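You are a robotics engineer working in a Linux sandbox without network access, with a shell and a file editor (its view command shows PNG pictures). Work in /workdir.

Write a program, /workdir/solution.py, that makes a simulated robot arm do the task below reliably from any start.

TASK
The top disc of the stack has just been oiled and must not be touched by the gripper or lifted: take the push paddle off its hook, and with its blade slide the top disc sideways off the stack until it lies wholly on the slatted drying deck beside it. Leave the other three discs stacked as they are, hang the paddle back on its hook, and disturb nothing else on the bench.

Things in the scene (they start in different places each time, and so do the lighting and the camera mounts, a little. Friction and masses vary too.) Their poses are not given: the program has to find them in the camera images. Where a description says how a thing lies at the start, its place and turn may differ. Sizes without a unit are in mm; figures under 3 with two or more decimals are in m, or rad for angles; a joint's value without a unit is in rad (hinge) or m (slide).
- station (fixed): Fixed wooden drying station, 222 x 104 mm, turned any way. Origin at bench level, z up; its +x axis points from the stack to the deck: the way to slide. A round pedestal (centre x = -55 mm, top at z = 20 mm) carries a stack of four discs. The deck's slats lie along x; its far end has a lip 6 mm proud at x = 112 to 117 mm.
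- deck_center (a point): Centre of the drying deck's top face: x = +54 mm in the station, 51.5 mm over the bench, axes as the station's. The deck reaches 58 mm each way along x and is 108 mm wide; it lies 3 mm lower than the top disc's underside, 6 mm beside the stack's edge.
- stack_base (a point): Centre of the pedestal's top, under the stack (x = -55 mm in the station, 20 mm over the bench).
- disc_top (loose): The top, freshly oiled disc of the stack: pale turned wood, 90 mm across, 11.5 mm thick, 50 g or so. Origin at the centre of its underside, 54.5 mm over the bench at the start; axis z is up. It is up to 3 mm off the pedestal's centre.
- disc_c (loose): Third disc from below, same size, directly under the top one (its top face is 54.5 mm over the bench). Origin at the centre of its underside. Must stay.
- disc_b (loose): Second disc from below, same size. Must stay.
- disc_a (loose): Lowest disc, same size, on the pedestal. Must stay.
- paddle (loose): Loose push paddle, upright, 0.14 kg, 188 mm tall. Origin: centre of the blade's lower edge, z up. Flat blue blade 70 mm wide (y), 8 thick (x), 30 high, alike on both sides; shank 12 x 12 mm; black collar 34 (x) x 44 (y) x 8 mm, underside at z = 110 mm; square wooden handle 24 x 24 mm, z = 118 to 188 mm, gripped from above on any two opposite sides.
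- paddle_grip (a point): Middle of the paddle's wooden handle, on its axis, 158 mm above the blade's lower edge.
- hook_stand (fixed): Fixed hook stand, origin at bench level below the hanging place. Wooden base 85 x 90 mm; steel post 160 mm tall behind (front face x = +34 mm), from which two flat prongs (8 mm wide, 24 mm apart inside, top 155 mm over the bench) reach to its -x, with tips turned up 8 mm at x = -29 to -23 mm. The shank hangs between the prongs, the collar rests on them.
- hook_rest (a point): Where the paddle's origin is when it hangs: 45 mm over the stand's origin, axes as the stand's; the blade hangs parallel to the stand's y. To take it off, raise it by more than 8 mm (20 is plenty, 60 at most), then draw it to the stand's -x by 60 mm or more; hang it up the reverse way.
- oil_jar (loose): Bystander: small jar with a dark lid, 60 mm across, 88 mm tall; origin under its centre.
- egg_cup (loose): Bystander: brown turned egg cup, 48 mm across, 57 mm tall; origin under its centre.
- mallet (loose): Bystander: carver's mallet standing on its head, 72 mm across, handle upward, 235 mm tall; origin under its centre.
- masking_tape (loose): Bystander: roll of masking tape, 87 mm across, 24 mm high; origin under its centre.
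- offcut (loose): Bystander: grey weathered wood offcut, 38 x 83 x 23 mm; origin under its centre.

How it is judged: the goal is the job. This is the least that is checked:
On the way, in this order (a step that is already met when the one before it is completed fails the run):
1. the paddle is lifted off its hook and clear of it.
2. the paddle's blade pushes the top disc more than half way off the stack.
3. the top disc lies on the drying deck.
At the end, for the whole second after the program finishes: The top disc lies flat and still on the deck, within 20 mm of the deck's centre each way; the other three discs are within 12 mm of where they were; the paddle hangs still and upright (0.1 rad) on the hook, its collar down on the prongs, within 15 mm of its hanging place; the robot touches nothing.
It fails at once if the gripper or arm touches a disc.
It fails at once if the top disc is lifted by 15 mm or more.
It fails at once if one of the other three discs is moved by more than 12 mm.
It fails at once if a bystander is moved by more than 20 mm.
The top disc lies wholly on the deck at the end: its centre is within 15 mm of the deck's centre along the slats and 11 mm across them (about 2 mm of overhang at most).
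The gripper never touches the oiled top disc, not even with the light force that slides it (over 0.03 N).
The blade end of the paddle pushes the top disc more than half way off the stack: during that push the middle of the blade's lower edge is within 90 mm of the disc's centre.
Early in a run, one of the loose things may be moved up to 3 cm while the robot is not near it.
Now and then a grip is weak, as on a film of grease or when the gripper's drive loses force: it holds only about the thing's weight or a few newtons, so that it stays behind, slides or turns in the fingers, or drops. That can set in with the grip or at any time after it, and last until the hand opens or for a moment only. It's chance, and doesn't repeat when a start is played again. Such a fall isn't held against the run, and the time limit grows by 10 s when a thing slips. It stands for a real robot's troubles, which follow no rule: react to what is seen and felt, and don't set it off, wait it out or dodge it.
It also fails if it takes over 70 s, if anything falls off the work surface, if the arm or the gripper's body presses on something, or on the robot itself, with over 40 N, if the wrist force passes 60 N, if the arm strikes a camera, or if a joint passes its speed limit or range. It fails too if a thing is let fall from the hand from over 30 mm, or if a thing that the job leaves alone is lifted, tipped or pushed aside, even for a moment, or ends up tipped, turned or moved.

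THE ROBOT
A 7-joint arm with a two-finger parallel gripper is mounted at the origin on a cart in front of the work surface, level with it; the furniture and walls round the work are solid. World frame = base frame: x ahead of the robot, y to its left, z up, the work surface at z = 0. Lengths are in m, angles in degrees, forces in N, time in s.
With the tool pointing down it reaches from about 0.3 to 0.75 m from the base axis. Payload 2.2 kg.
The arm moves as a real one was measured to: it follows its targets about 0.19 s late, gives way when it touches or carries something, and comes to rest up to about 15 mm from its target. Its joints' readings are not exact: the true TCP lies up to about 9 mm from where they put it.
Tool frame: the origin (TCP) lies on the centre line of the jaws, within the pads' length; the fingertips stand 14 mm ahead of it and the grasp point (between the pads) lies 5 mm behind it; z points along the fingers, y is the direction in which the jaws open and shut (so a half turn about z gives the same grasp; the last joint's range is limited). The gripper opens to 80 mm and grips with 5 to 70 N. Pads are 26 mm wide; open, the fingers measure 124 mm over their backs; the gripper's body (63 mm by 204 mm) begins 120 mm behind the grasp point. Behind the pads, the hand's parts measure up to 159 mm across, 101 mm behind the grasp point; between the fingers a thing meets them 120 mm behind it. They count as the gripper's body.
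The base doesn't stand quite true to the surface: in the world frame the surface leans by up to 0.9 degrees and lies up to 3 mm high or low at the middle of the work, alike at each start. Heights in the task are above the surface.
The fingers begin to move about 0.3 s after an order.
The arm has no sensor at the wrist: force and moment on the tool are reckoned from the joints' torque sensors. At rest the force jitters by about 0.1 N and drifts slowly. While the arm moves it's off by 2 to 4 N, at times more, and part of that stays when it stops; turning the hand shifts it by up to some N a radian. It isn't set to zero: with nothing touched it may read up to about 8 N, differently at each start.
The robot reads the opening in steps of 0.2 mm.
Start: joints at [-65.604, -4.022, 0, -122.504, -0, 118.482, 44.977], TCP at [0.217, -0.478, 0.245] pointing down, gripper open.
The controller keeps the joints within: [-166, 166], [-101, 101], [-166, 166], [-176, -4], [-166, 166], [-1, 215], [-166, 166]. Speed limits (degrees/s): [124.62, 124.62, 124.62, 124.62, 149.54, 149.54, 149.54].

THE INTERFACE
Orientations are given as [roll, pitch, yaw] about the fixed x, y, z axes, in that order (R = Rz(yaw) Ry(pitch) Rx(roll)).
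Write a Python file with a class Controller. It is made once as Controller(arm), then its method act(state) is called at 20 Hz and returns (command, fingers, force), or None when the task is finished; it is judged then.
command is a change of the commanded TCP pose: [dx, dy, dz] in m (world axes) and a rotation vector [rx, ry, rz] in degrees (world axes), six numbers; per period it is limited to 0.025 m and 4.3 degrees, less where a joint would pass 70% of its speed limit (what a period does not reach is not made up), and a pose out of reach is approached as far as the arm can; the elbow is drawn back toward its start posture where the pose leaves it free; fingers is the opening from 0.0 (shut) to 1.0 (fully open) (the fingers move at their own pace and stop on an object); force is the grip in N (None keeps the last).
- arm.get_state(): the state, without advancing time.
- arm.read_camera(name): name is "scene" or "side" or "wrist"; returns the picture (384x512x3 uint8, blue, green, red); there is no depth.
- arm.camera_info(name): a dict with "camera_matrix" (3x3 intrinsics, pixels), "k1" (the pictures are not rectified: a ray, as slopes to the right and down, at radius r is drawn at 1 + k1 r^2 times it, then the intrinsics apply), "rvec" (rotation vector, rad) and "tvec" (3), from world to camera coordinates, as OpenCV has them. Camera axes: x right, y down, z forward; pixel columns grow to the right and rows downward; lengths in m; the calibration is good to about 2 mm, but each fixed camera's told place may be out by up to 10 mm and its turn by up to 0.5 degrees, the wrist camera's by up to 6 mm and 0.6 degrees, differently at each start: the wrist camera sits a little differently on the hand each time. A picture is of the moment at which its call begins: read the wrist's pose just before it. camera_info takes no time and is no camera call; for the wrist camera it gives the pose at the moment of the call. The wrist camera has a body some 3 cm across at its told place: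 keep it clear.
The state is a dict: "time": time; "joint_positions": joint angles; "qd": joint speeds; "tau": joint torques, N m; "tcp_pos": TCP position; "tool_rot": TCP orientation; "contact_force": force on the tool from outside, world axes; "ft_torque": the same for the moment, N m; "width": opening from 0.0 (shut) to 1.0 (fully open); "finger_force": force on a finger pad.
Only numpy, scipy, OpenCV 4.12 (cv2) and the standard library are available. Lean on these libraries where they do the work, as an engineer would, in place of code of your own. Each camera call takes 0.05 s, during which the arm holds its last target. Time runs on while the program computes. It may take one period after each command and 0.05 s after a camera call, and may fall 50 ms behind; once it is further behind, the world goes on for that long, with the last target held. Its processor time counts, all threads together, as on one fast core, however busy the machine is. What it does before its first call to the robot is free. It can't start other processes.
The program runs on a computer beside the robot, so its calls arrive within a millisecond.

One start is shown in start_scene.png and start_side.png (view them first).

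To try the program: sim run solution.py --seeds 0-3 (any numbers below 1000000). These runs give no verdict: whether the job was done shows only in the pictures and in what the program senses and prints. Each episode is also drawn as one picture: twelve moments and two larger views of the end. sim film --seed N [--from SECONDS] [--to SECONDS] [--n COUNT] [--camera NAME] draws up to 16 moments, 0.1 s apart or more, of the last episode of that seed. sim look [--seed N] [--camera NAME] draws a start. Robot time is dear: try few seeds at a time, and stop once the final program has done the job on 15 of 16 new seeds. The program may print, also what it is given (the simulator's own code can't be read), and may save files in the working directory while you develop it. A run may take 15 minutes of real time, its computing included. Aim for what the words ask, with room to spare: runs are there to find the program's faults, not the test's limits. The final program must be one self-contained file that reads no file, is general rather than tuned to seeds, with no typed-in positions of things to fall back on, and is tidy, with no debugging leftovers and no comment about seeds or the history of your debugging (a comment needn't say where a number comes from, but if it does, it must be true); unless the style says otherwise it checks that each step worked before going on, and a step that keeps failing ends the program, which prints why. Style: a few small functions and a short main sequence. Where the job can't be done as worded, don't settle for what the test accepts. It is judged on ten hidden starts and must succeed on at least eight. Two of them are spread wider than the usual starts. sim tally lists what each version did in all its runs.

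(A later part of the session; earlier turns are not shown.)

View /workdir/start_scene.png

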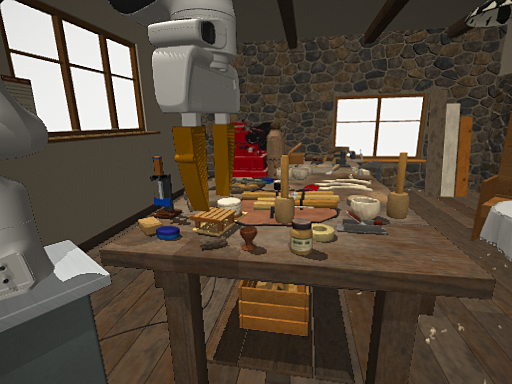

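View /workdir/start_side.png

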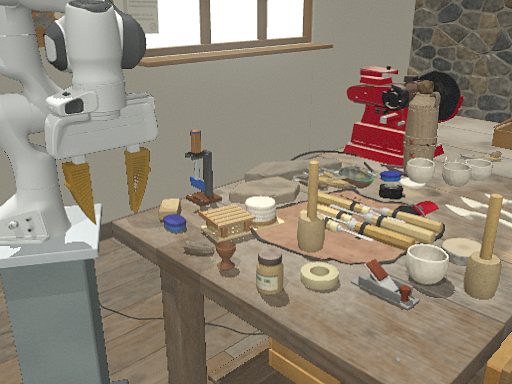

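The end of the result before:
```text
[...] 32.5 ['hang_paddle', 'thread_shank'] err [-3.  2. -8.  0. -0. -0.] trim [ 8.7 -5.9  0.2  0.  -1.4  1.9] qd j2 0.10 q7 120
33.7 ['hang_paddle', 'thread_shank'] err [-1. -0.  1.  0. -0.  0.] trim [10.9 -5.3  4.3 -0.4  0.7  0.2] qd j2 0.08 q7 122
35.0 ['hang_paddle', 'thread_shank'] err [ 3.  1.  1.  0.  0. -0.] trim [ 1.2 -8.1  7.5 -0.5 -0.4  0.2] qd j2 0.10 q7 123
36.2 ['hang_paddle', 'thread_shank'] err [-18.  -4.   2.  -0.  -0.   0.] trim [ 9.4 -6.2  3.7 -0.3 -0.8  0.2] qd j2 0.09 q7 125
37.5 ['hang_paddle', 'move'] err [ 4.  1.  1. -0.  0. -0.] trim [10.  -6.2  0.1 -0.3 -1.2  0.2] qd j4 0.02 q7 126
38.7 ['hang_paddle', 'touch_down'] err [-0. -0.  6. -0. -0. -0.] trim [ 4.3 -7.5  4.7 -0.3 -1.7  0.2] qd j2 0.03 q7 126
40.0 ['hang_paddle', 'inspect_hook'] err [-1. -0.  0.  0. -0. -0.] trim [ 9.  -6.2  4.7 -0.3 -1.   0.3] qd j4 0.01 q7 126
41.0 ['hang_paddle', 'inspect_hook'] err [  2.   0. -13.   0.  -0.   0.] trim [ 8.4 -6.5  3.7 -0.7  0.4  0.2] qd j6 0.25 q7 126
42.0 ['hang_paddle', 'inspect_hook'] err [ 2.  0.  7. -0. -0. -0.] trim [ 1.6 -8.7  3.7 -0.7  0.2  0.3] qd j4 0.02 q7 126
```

```bash
cd /workdir && md5sum solution.py; sim run solution.py --seeds 200-203 | grep -v drawn; sim run solution.py --seeds 204-207 | grep -v drawn
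```

```text
67a9dfc01acaf2142d6107b67689afc8  solution.py
seed 200: ran (41.25 s, 2.4 s of it while the program computed)
  peaks (forces smoothed over 0.04 s; joint_speed as a share of its limit): {'wrist_N': 5.71, 'joint_speed': 0.43}
  printed:
    top disc [-0. -1.] mm from the deck's centre
    third disc [-0.  3.] mm from the pedestal's centre
    paddle [-0. -3. -0.] mm from its hanging place
seed 201: ran (43.01 s, 2.41 s of it while the program computed)
  peaks (forces smoothed over 0.04 s; joint_speed as a share of its limit): {'wrist_N': 6.38, 'joint_speed': 0.42}
  printed:
    top disc [-0. -1.] mm from the deck's centre
    third disc [-2.  0.] mm from the pedestal's centre
    paddle [ 0. -2. -0.] mm from its hanging place
seed 202: ran (43.08 s, 2.33 s of it while the program computed)
  peaks (forces smoothed over 0.04 s; joint_speed as a share of its limit): {'wrist_N': 4.91, 'joint_speed': 0.48}
  printed:
    top disc [0. 1.] mm from the deck's centre
    third disc [-1. -0.] mm from the pedestal's centre
    paddle [-1. -1. -1.] mm from its hanging place
seed 203: ran (48.11 s, 2.46 s of it while the program computed)
  peaks (forces smoothed over 0.04 s; joint_speed as a share of its limit): {'wrist_N': 5.05, 'joint_speed': 0.48}
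  printed:
    top disc [ 0. -1.] mm from the deck's centre
    third disc [ 0. -1.] mm from the pedestal's centre
    paddle [ 2. -3. -0.] mm from its hanging place
4 run
seed 204: ran (44.28 s, 2.42 s of it while the program computed)
  peaks (forces smoothed over 0.04 s; joint_speed as a share of its limit): {'wrist_N': 5.18, 'joint_speed': 0.45}
  printed:
    top disc [ 1. -1.] mm from the deck's centre
    third disc [0. 1.] mm from the pedestal's centre
    paddle [-1.  0. -1.] mm from its hanging place
seed 205: ran (45.93 s, 2.67 s of it while the program computed)
  peaks (forces smoothed over 0.04 s; joint_speed as a share of its limit): {'wrist_N': 4.63, 'joint_speed': 0.49}
  printed:
    top disc [ 0. -1.] mm from the deck's centre
    third disc [2. 2.] mm from the pedestal's centre
    paddle [-0. -1.  0.] mm from its hanging place
seed 206: ran (43.42 s, 2.42 s of it while the program computed)
  peaks (forces smoothed over 0.04 s; joint_speed as a share of its limit): {'wrist_N': 8.28, 'joint_speed': 0.5}
  printed:
    top disc [ 0. -1.] mm from the deck's centre
    third disc [ 1. -2.] mm from the pedestal's centre
    paddle [ 3. -1.  0.] mm from its hanging place
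seed 207: ran (47.77 s, 2.47 s of it while the program computed)
  peaks (forces smoothed over 0.04 s; joint_speed as a share of its limit): {'wrist_N': 6.64, 'joint_speed': 0.59}
  printed:
    top disc [-0.  2.] mm from the deck's centre
    third disc [1. 2.] mm from the pedestal's centre
    paddle [ 0. -2.  1.] mm from its hanging place
4 run
```

```bash
cd /workdir && sim run solution.py --seeds 208-211 | grep -v drawn; sim run solution.py --seeds 212-215 | grep -v drawn; python3 - <<'E'
import cv2,glob,numpy as np
for name,seeds in (('m0',range(200,208)),('m1',range(208,216))):
    ims=[]
    for s in seeds:
        im=cv2.imread(sorted(glob.glob(f'pics/film_*_{s}.png'))[-1])[675:]
        im=cv2.resize(im,None,fx=.8,fy=.8,interpolation=cv2.INTER_AREA); cv2.putText(im,str(s),(10,45),0,1,(0,255,255),2); ims.append(im)
    cv2.imwrite(name+'.png',np.vstack([np.hstack(ims[i:i+2]) for i in (0,2,4,6)]))
E
```

```text
seed 208: ran (48.66 s, 2.66 s of it while the program computed)
  peaks (forces smoothed over 0.04 s; joint_speed as a share of its limit): {'wrist_N': 5.77, 'joint_speed': 0.52}
  printed:
    11.0 s: the grip has lost its force
    11.2 s: the paddle slipped by [ 0. -0. -3.] mm
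    13.6 s: gripping afresh
    top disc [-0. -2.] mm from the deck's centre
    third disc [-1. -2.] mm from the pedestal's centre
    paddle [-2. -2. -1.] mm from its hanging place
seed 209: ran (42.36 s, 2.36 s of it while the program computed)
  peaks (forces smoothed over 0.04 s; joint_speed as a share of its limit): {'wrist_N': 5.22, 'joint_speed': 0.54}
  printed:
    top disc [-0. -4.] mm from the deck's centre
    third disc [-1.  0.] mm from the pedestal's centre
    paddle [-2. -1.  1.] mm from its hanging place
seed 210: ran (43.81 s, 2.41 s of it while the program computed)
  peaks (forces smoothed over 0.04 s; joint_speed as a share of its limit): {'wrist_N': 5.19, 'joint_speed': 0.57}
  printed:
    top disc [-1. -0.] mm from the deck's centre
    third disc [2. 1.] mm from the pedestal's centre
    paddle [-2. -2. -0.] mm from its hanging place
seed 211: ran (48.46 s, 2.66 s of it while the program computed)
  peaks (forces smoothed over 0.04 s; joint_speed as a share of its limit): {'wrist_N': 6.29, 'joint_speed': 0.49}
  printed:
    10.1 s: the grip has lost its force
    11.6 s: the paddle slipped by [1. 1. 4.] mm
    11.7 s: the paddle slipped by [ 0. -0.  2.] mm
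    11.8 s: gripping afresh
    top disc [0. 1.] mm from the deck's centre
    third disc [-1.  1.] mm from the pedestal's centre
    paddle [ 1. -2. -0.] mm from its hanging place
4 run
seed 212: ran (54.55 s, 2.6 s of it while the program computed)
  peaks (forces smoothed over 0.04 s; joint_speed as a share of its limit): {'wrist_N': 4.92, 'joint_speed': 0.49}
  printed:
    11.9 s: the grip has lost its force
    12.1 s: the paddle slipped by [-0. -0. -4.] mm
    12.3 s: the paddle slipped by [ 0. -0. -3.] mm
    13.3 s: gripping afresh
    top disc [2. 2.] mm from the deck's centre
    third disc [1. 1.] mm from the pedestal's centre
    paddle [ 0. -1. -1.] mm from its hanging place
seed 213: ran (43.53 s, 2.43 s of it while the program computed)
  peaks (forces smoothed over 0.04 s; joint_speed as a share of its limit): {'wrist_N': 5.97, 'joint_speed': 0.54}
  printed:
    top disc [ 3. -0.] mm from the deck's centre
    third disc [ 1. -3.] mm from the pedestal's centre
    paddle [-1. -4. -1.] mm from its hanging place
seed 214: ran (43.17 s, 2.37 s of it while the program computed)
  peaks (forces smoothed over 0.04 s; joint_speed as a share of its limit): {'wrist_N': 5.86, 'joint_speed': 0.49}
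  printed:
    top disc [ 1. -2.] mm from the deck's centre
    third disc [ 3. -0.] mm from the pedestal's centre
    paddle [ 0. -2.  2.] mm from its hanging place
seed 215: ran (48.95 s, 2.45 s of it while the program computed)
  peaks (forces smoothed over 0.04 s; joint_speed as a share of its limit): {'wrist_N': 10.72, 'joint_speed': 0.5}
  printed:
    top disc [ 2. -1.] mm from the deck's centre
    third disc [-0.  1.] mm from the pedestal's centre
    35.6 s: the shank caught on the hook
    paddle [5. 0. 1.] mm from its hanging place
4 run
```

View /workdir/m0.png

View /workdir/m1.png

```bash
cd /workdir && sim film --seed 215 --from 33 --to 45 --n 16 --camera wrist; sim tally; md5sum solution.py; wc -l solution.py; grep -n -i "seed\|debug\|open(" solution.py
```

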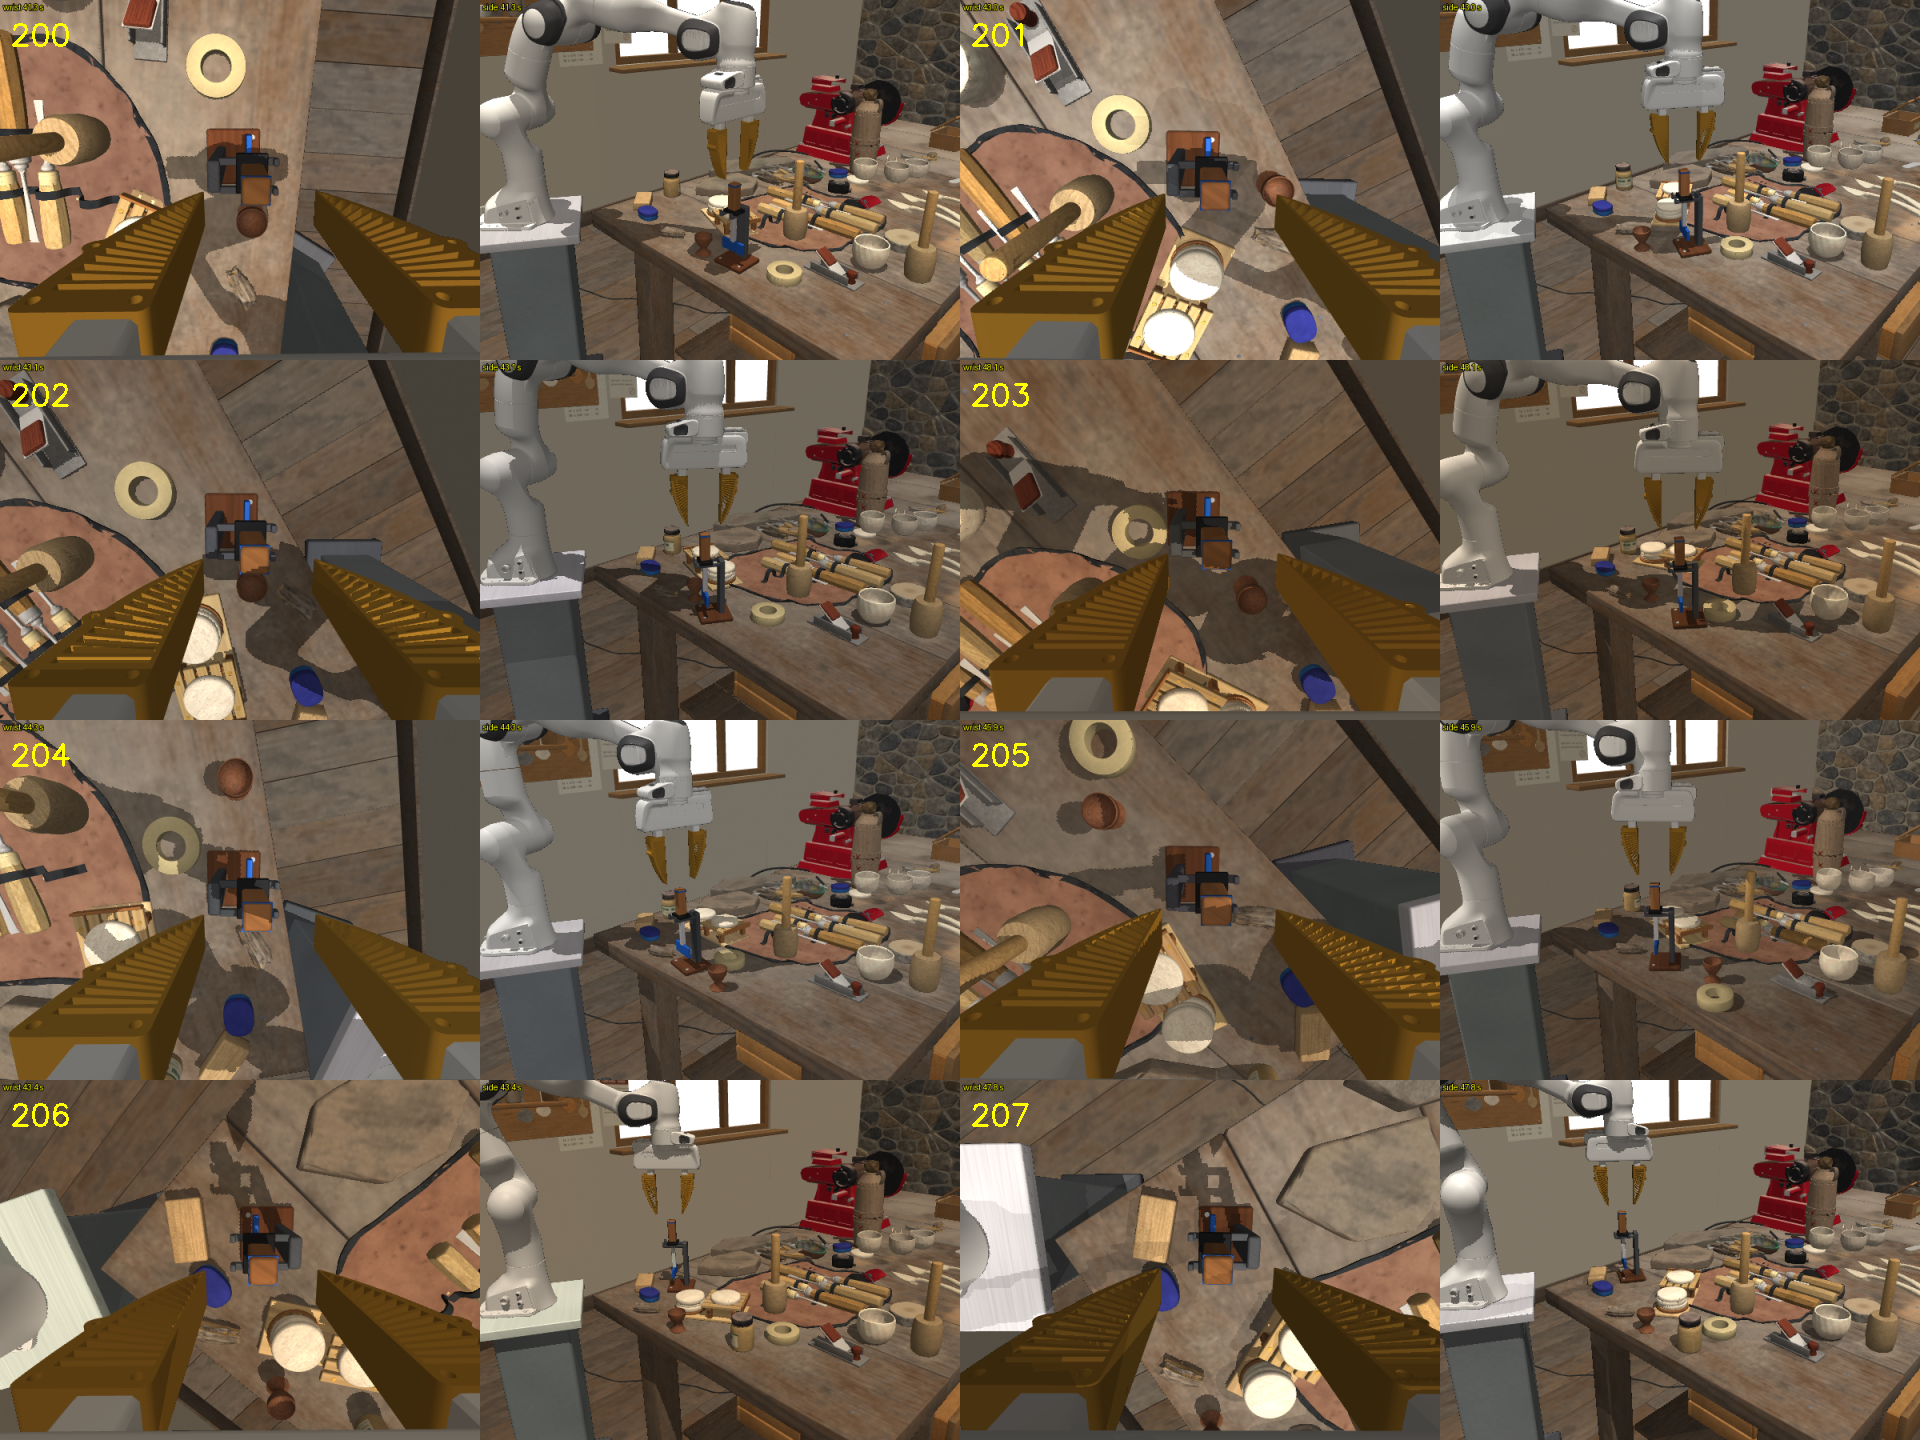

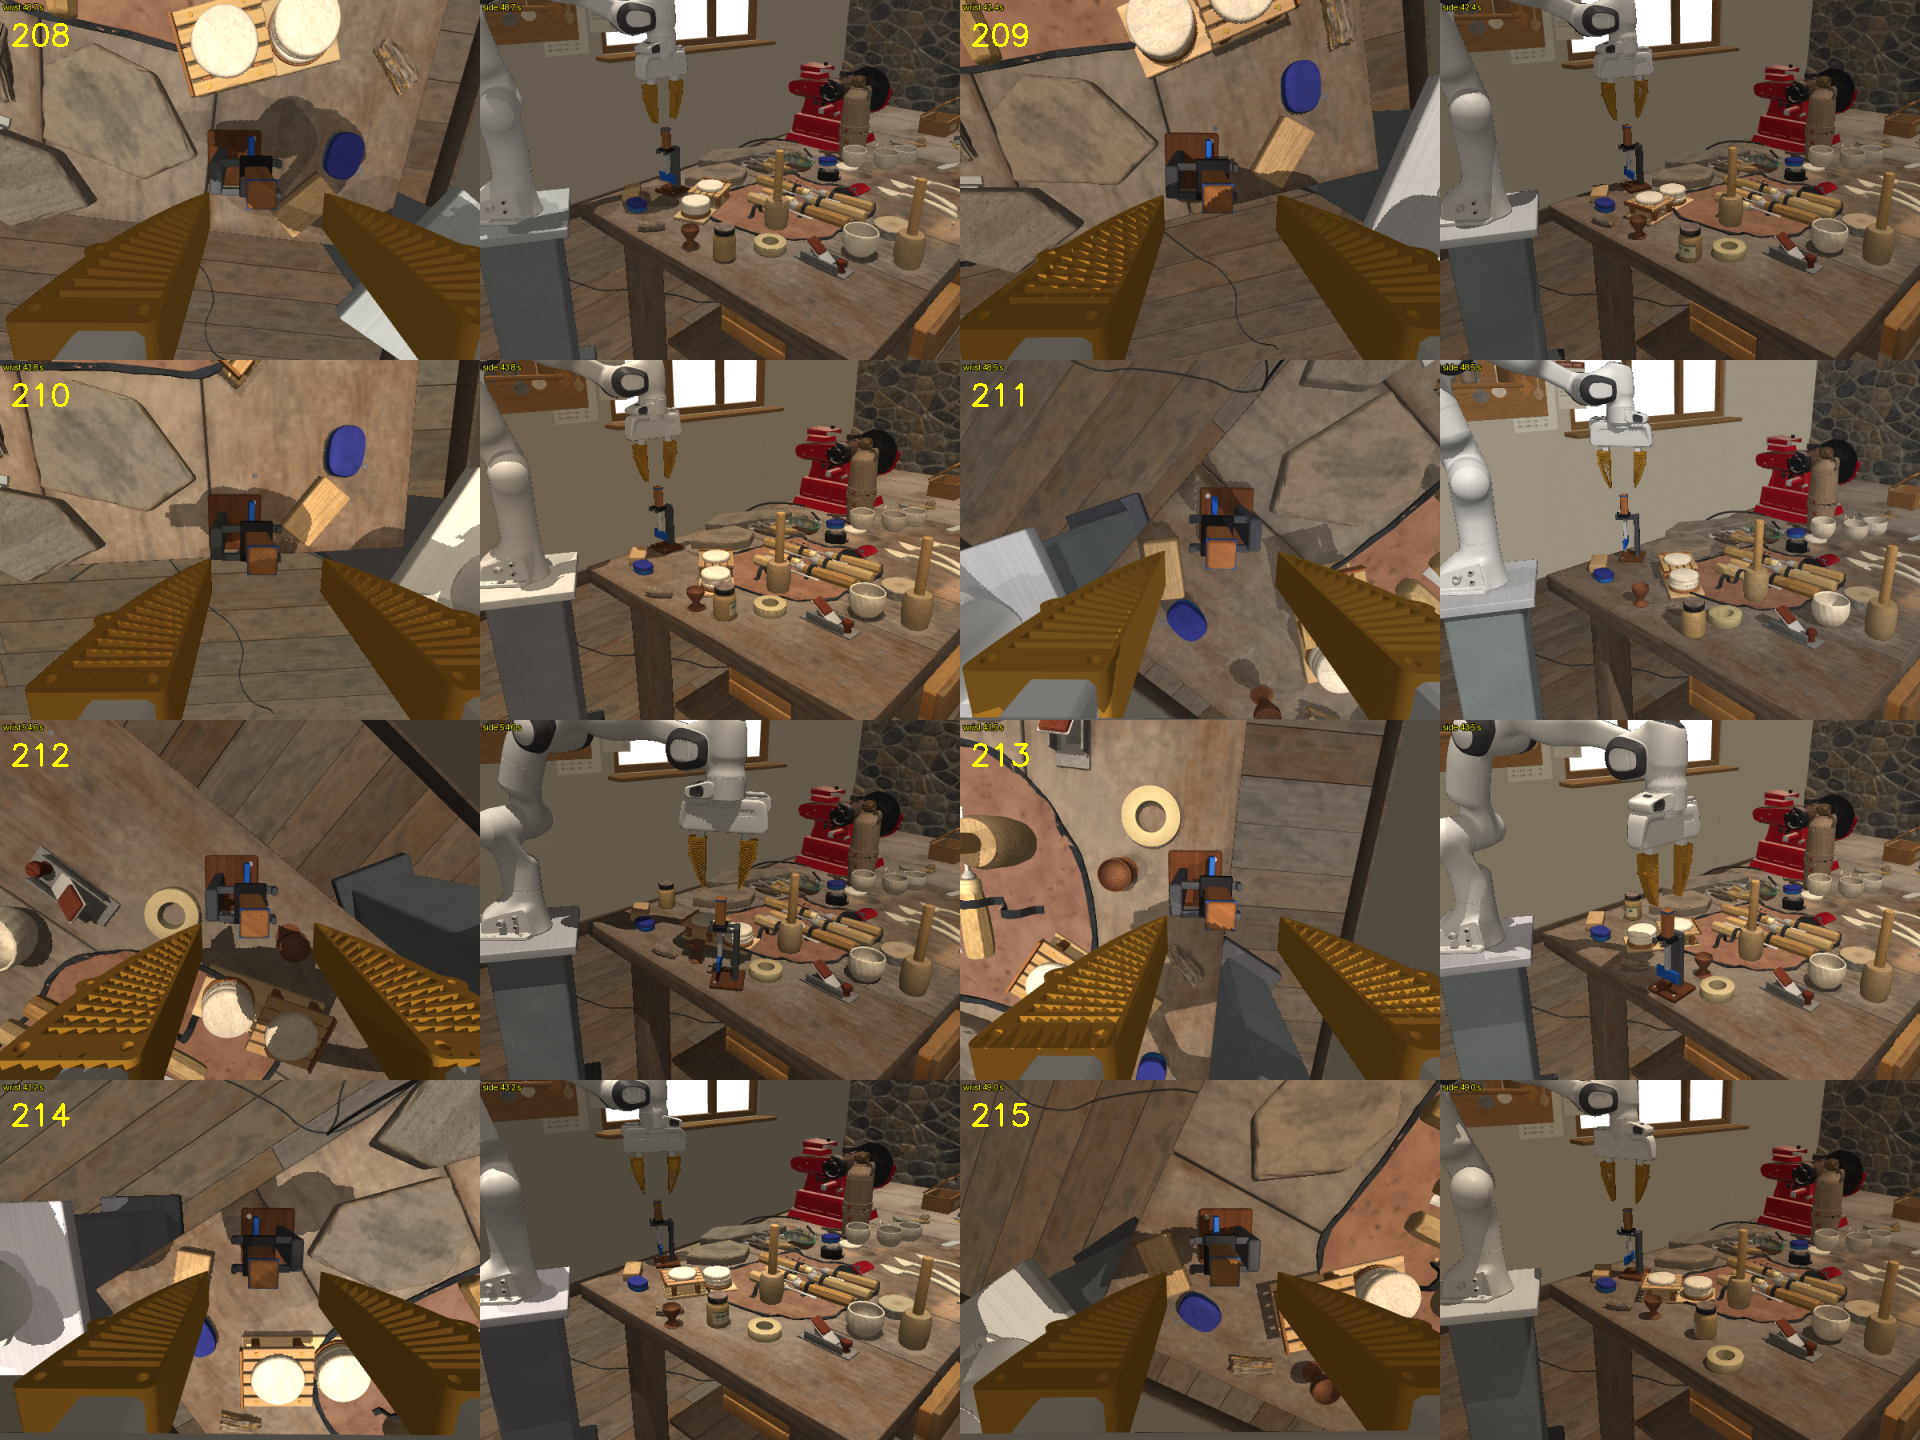

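```text
picture: /workdir/pics/part_5_215.png
versions 1-10: 35 runs
version 11, inj_b.py: 1 runs, on seeds 19; peak wrist force 9 N, highest fall 0 mm, largest shift of a thing to be left alone 0 mm
version 12, inj_b.py: 1 runs, on seeds 23; peak wrist force 6 N, highest fall 26 mm, largest shift of a thing to be left alone 0 mm
version 13, inj_a.py: 1 runs, on seeds 22; peak wrist force 5 N, highest fall 0 mm, largest shift of a thing to be left alone 0 mm
version 14, inj_d.py: 1 runs, on seeds 25; peak wrist force 6 N, highest fall 0 mm, largest shift of a thing to be left alone 0 mm
version 15, inj_c.py: 1 runs, on seeds 24; peak wrist force 8 N, highest fall 0 mm, largest shift of a thing to be left alone 0 mm
version 16, inj_a.py: 1 runs, on seeds 23; peak wrist force 7 N, highest fall 0 mm, largest shift of a thing to be left alone 0 mm
version 17, inj_b.py: 1 runs, on seeds 26; peak wrist force 5 N, highest fall 27 mm, largest shift of a thing to be left alone 1 mm
version 18, inj_c.py: 1 runs, on seeds 29; peak wrist force 6 N, highest fall 0 mm, largest shift of a thing to be left alone 0 mm
version 19, solution.py: 16 runs, on seeds 100-115; peak wrist force 7 N, highest fall 0 mm, largest shift of a thing to be left alone 0 mm
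version 20, logged.py: 2 runs, on seeds 106,113; peak wrist force 5 N, highest fall 0 mm, largest shift of a thing to be left alone 0 mm
version 21, logged.py: 1 runs, on seeds 113; peak wrist force 4 N, highest fall 0 mm, largest shift of a thing to be left alone 0 mm
version 22, solution.py as it stands: 16 runs, on seeds 200-215; peak wrist force 11 N, highest fall 0 mm, largest shift of a thing to be left alone 0 mm
67a9dfc01acaf2142d6107b67689afc8  solution.py
782 solution.py
```

View /workdir/pics/part_5_215.png

```bash
cd /workdir && rm -rf inj_*.py o_*.txt m0.png m1.png m2.png logged.py data __pycache__; ls; md5sum solution.py
```

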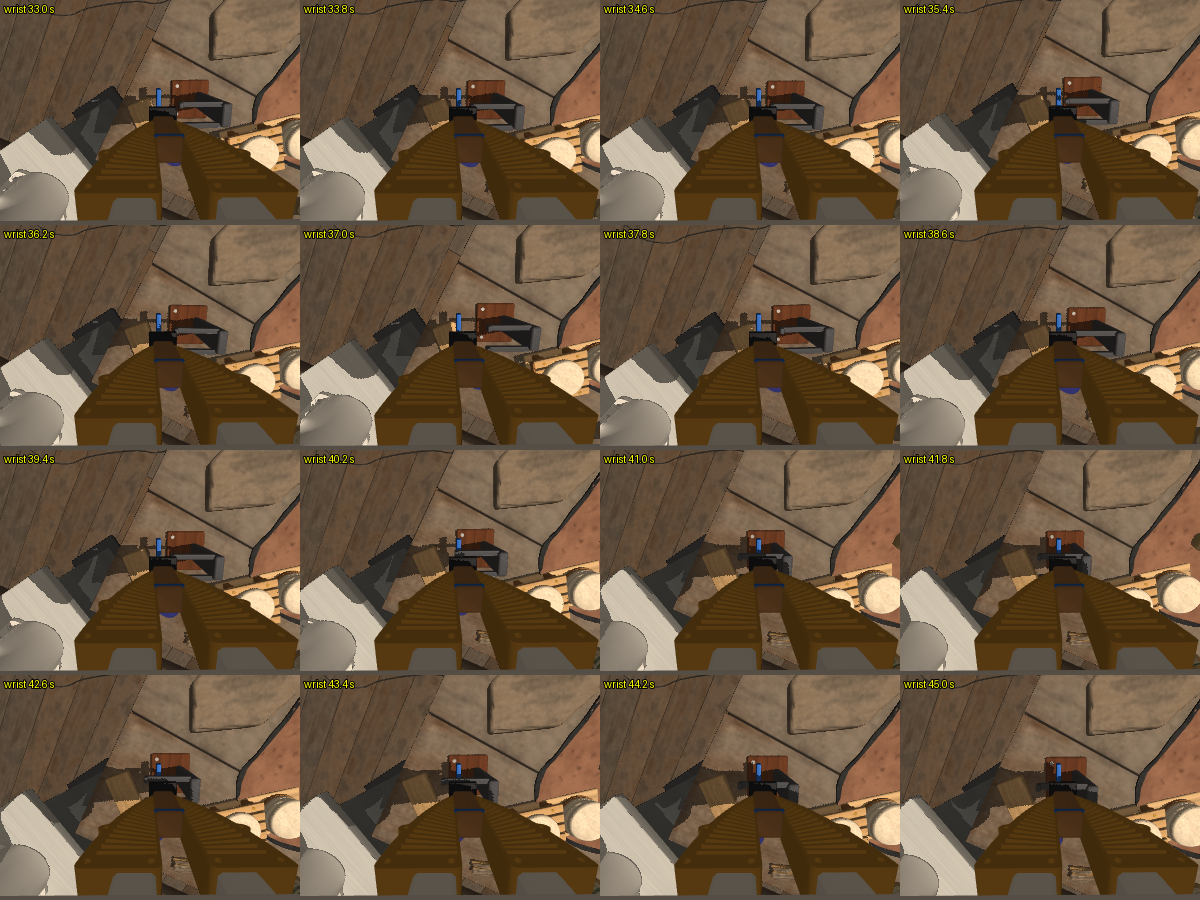

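```text
dev
pics
solution.py
start_scene.png
start_side.png
67a9dfc01acaf2142d6107b67689afc8  solution.py
```

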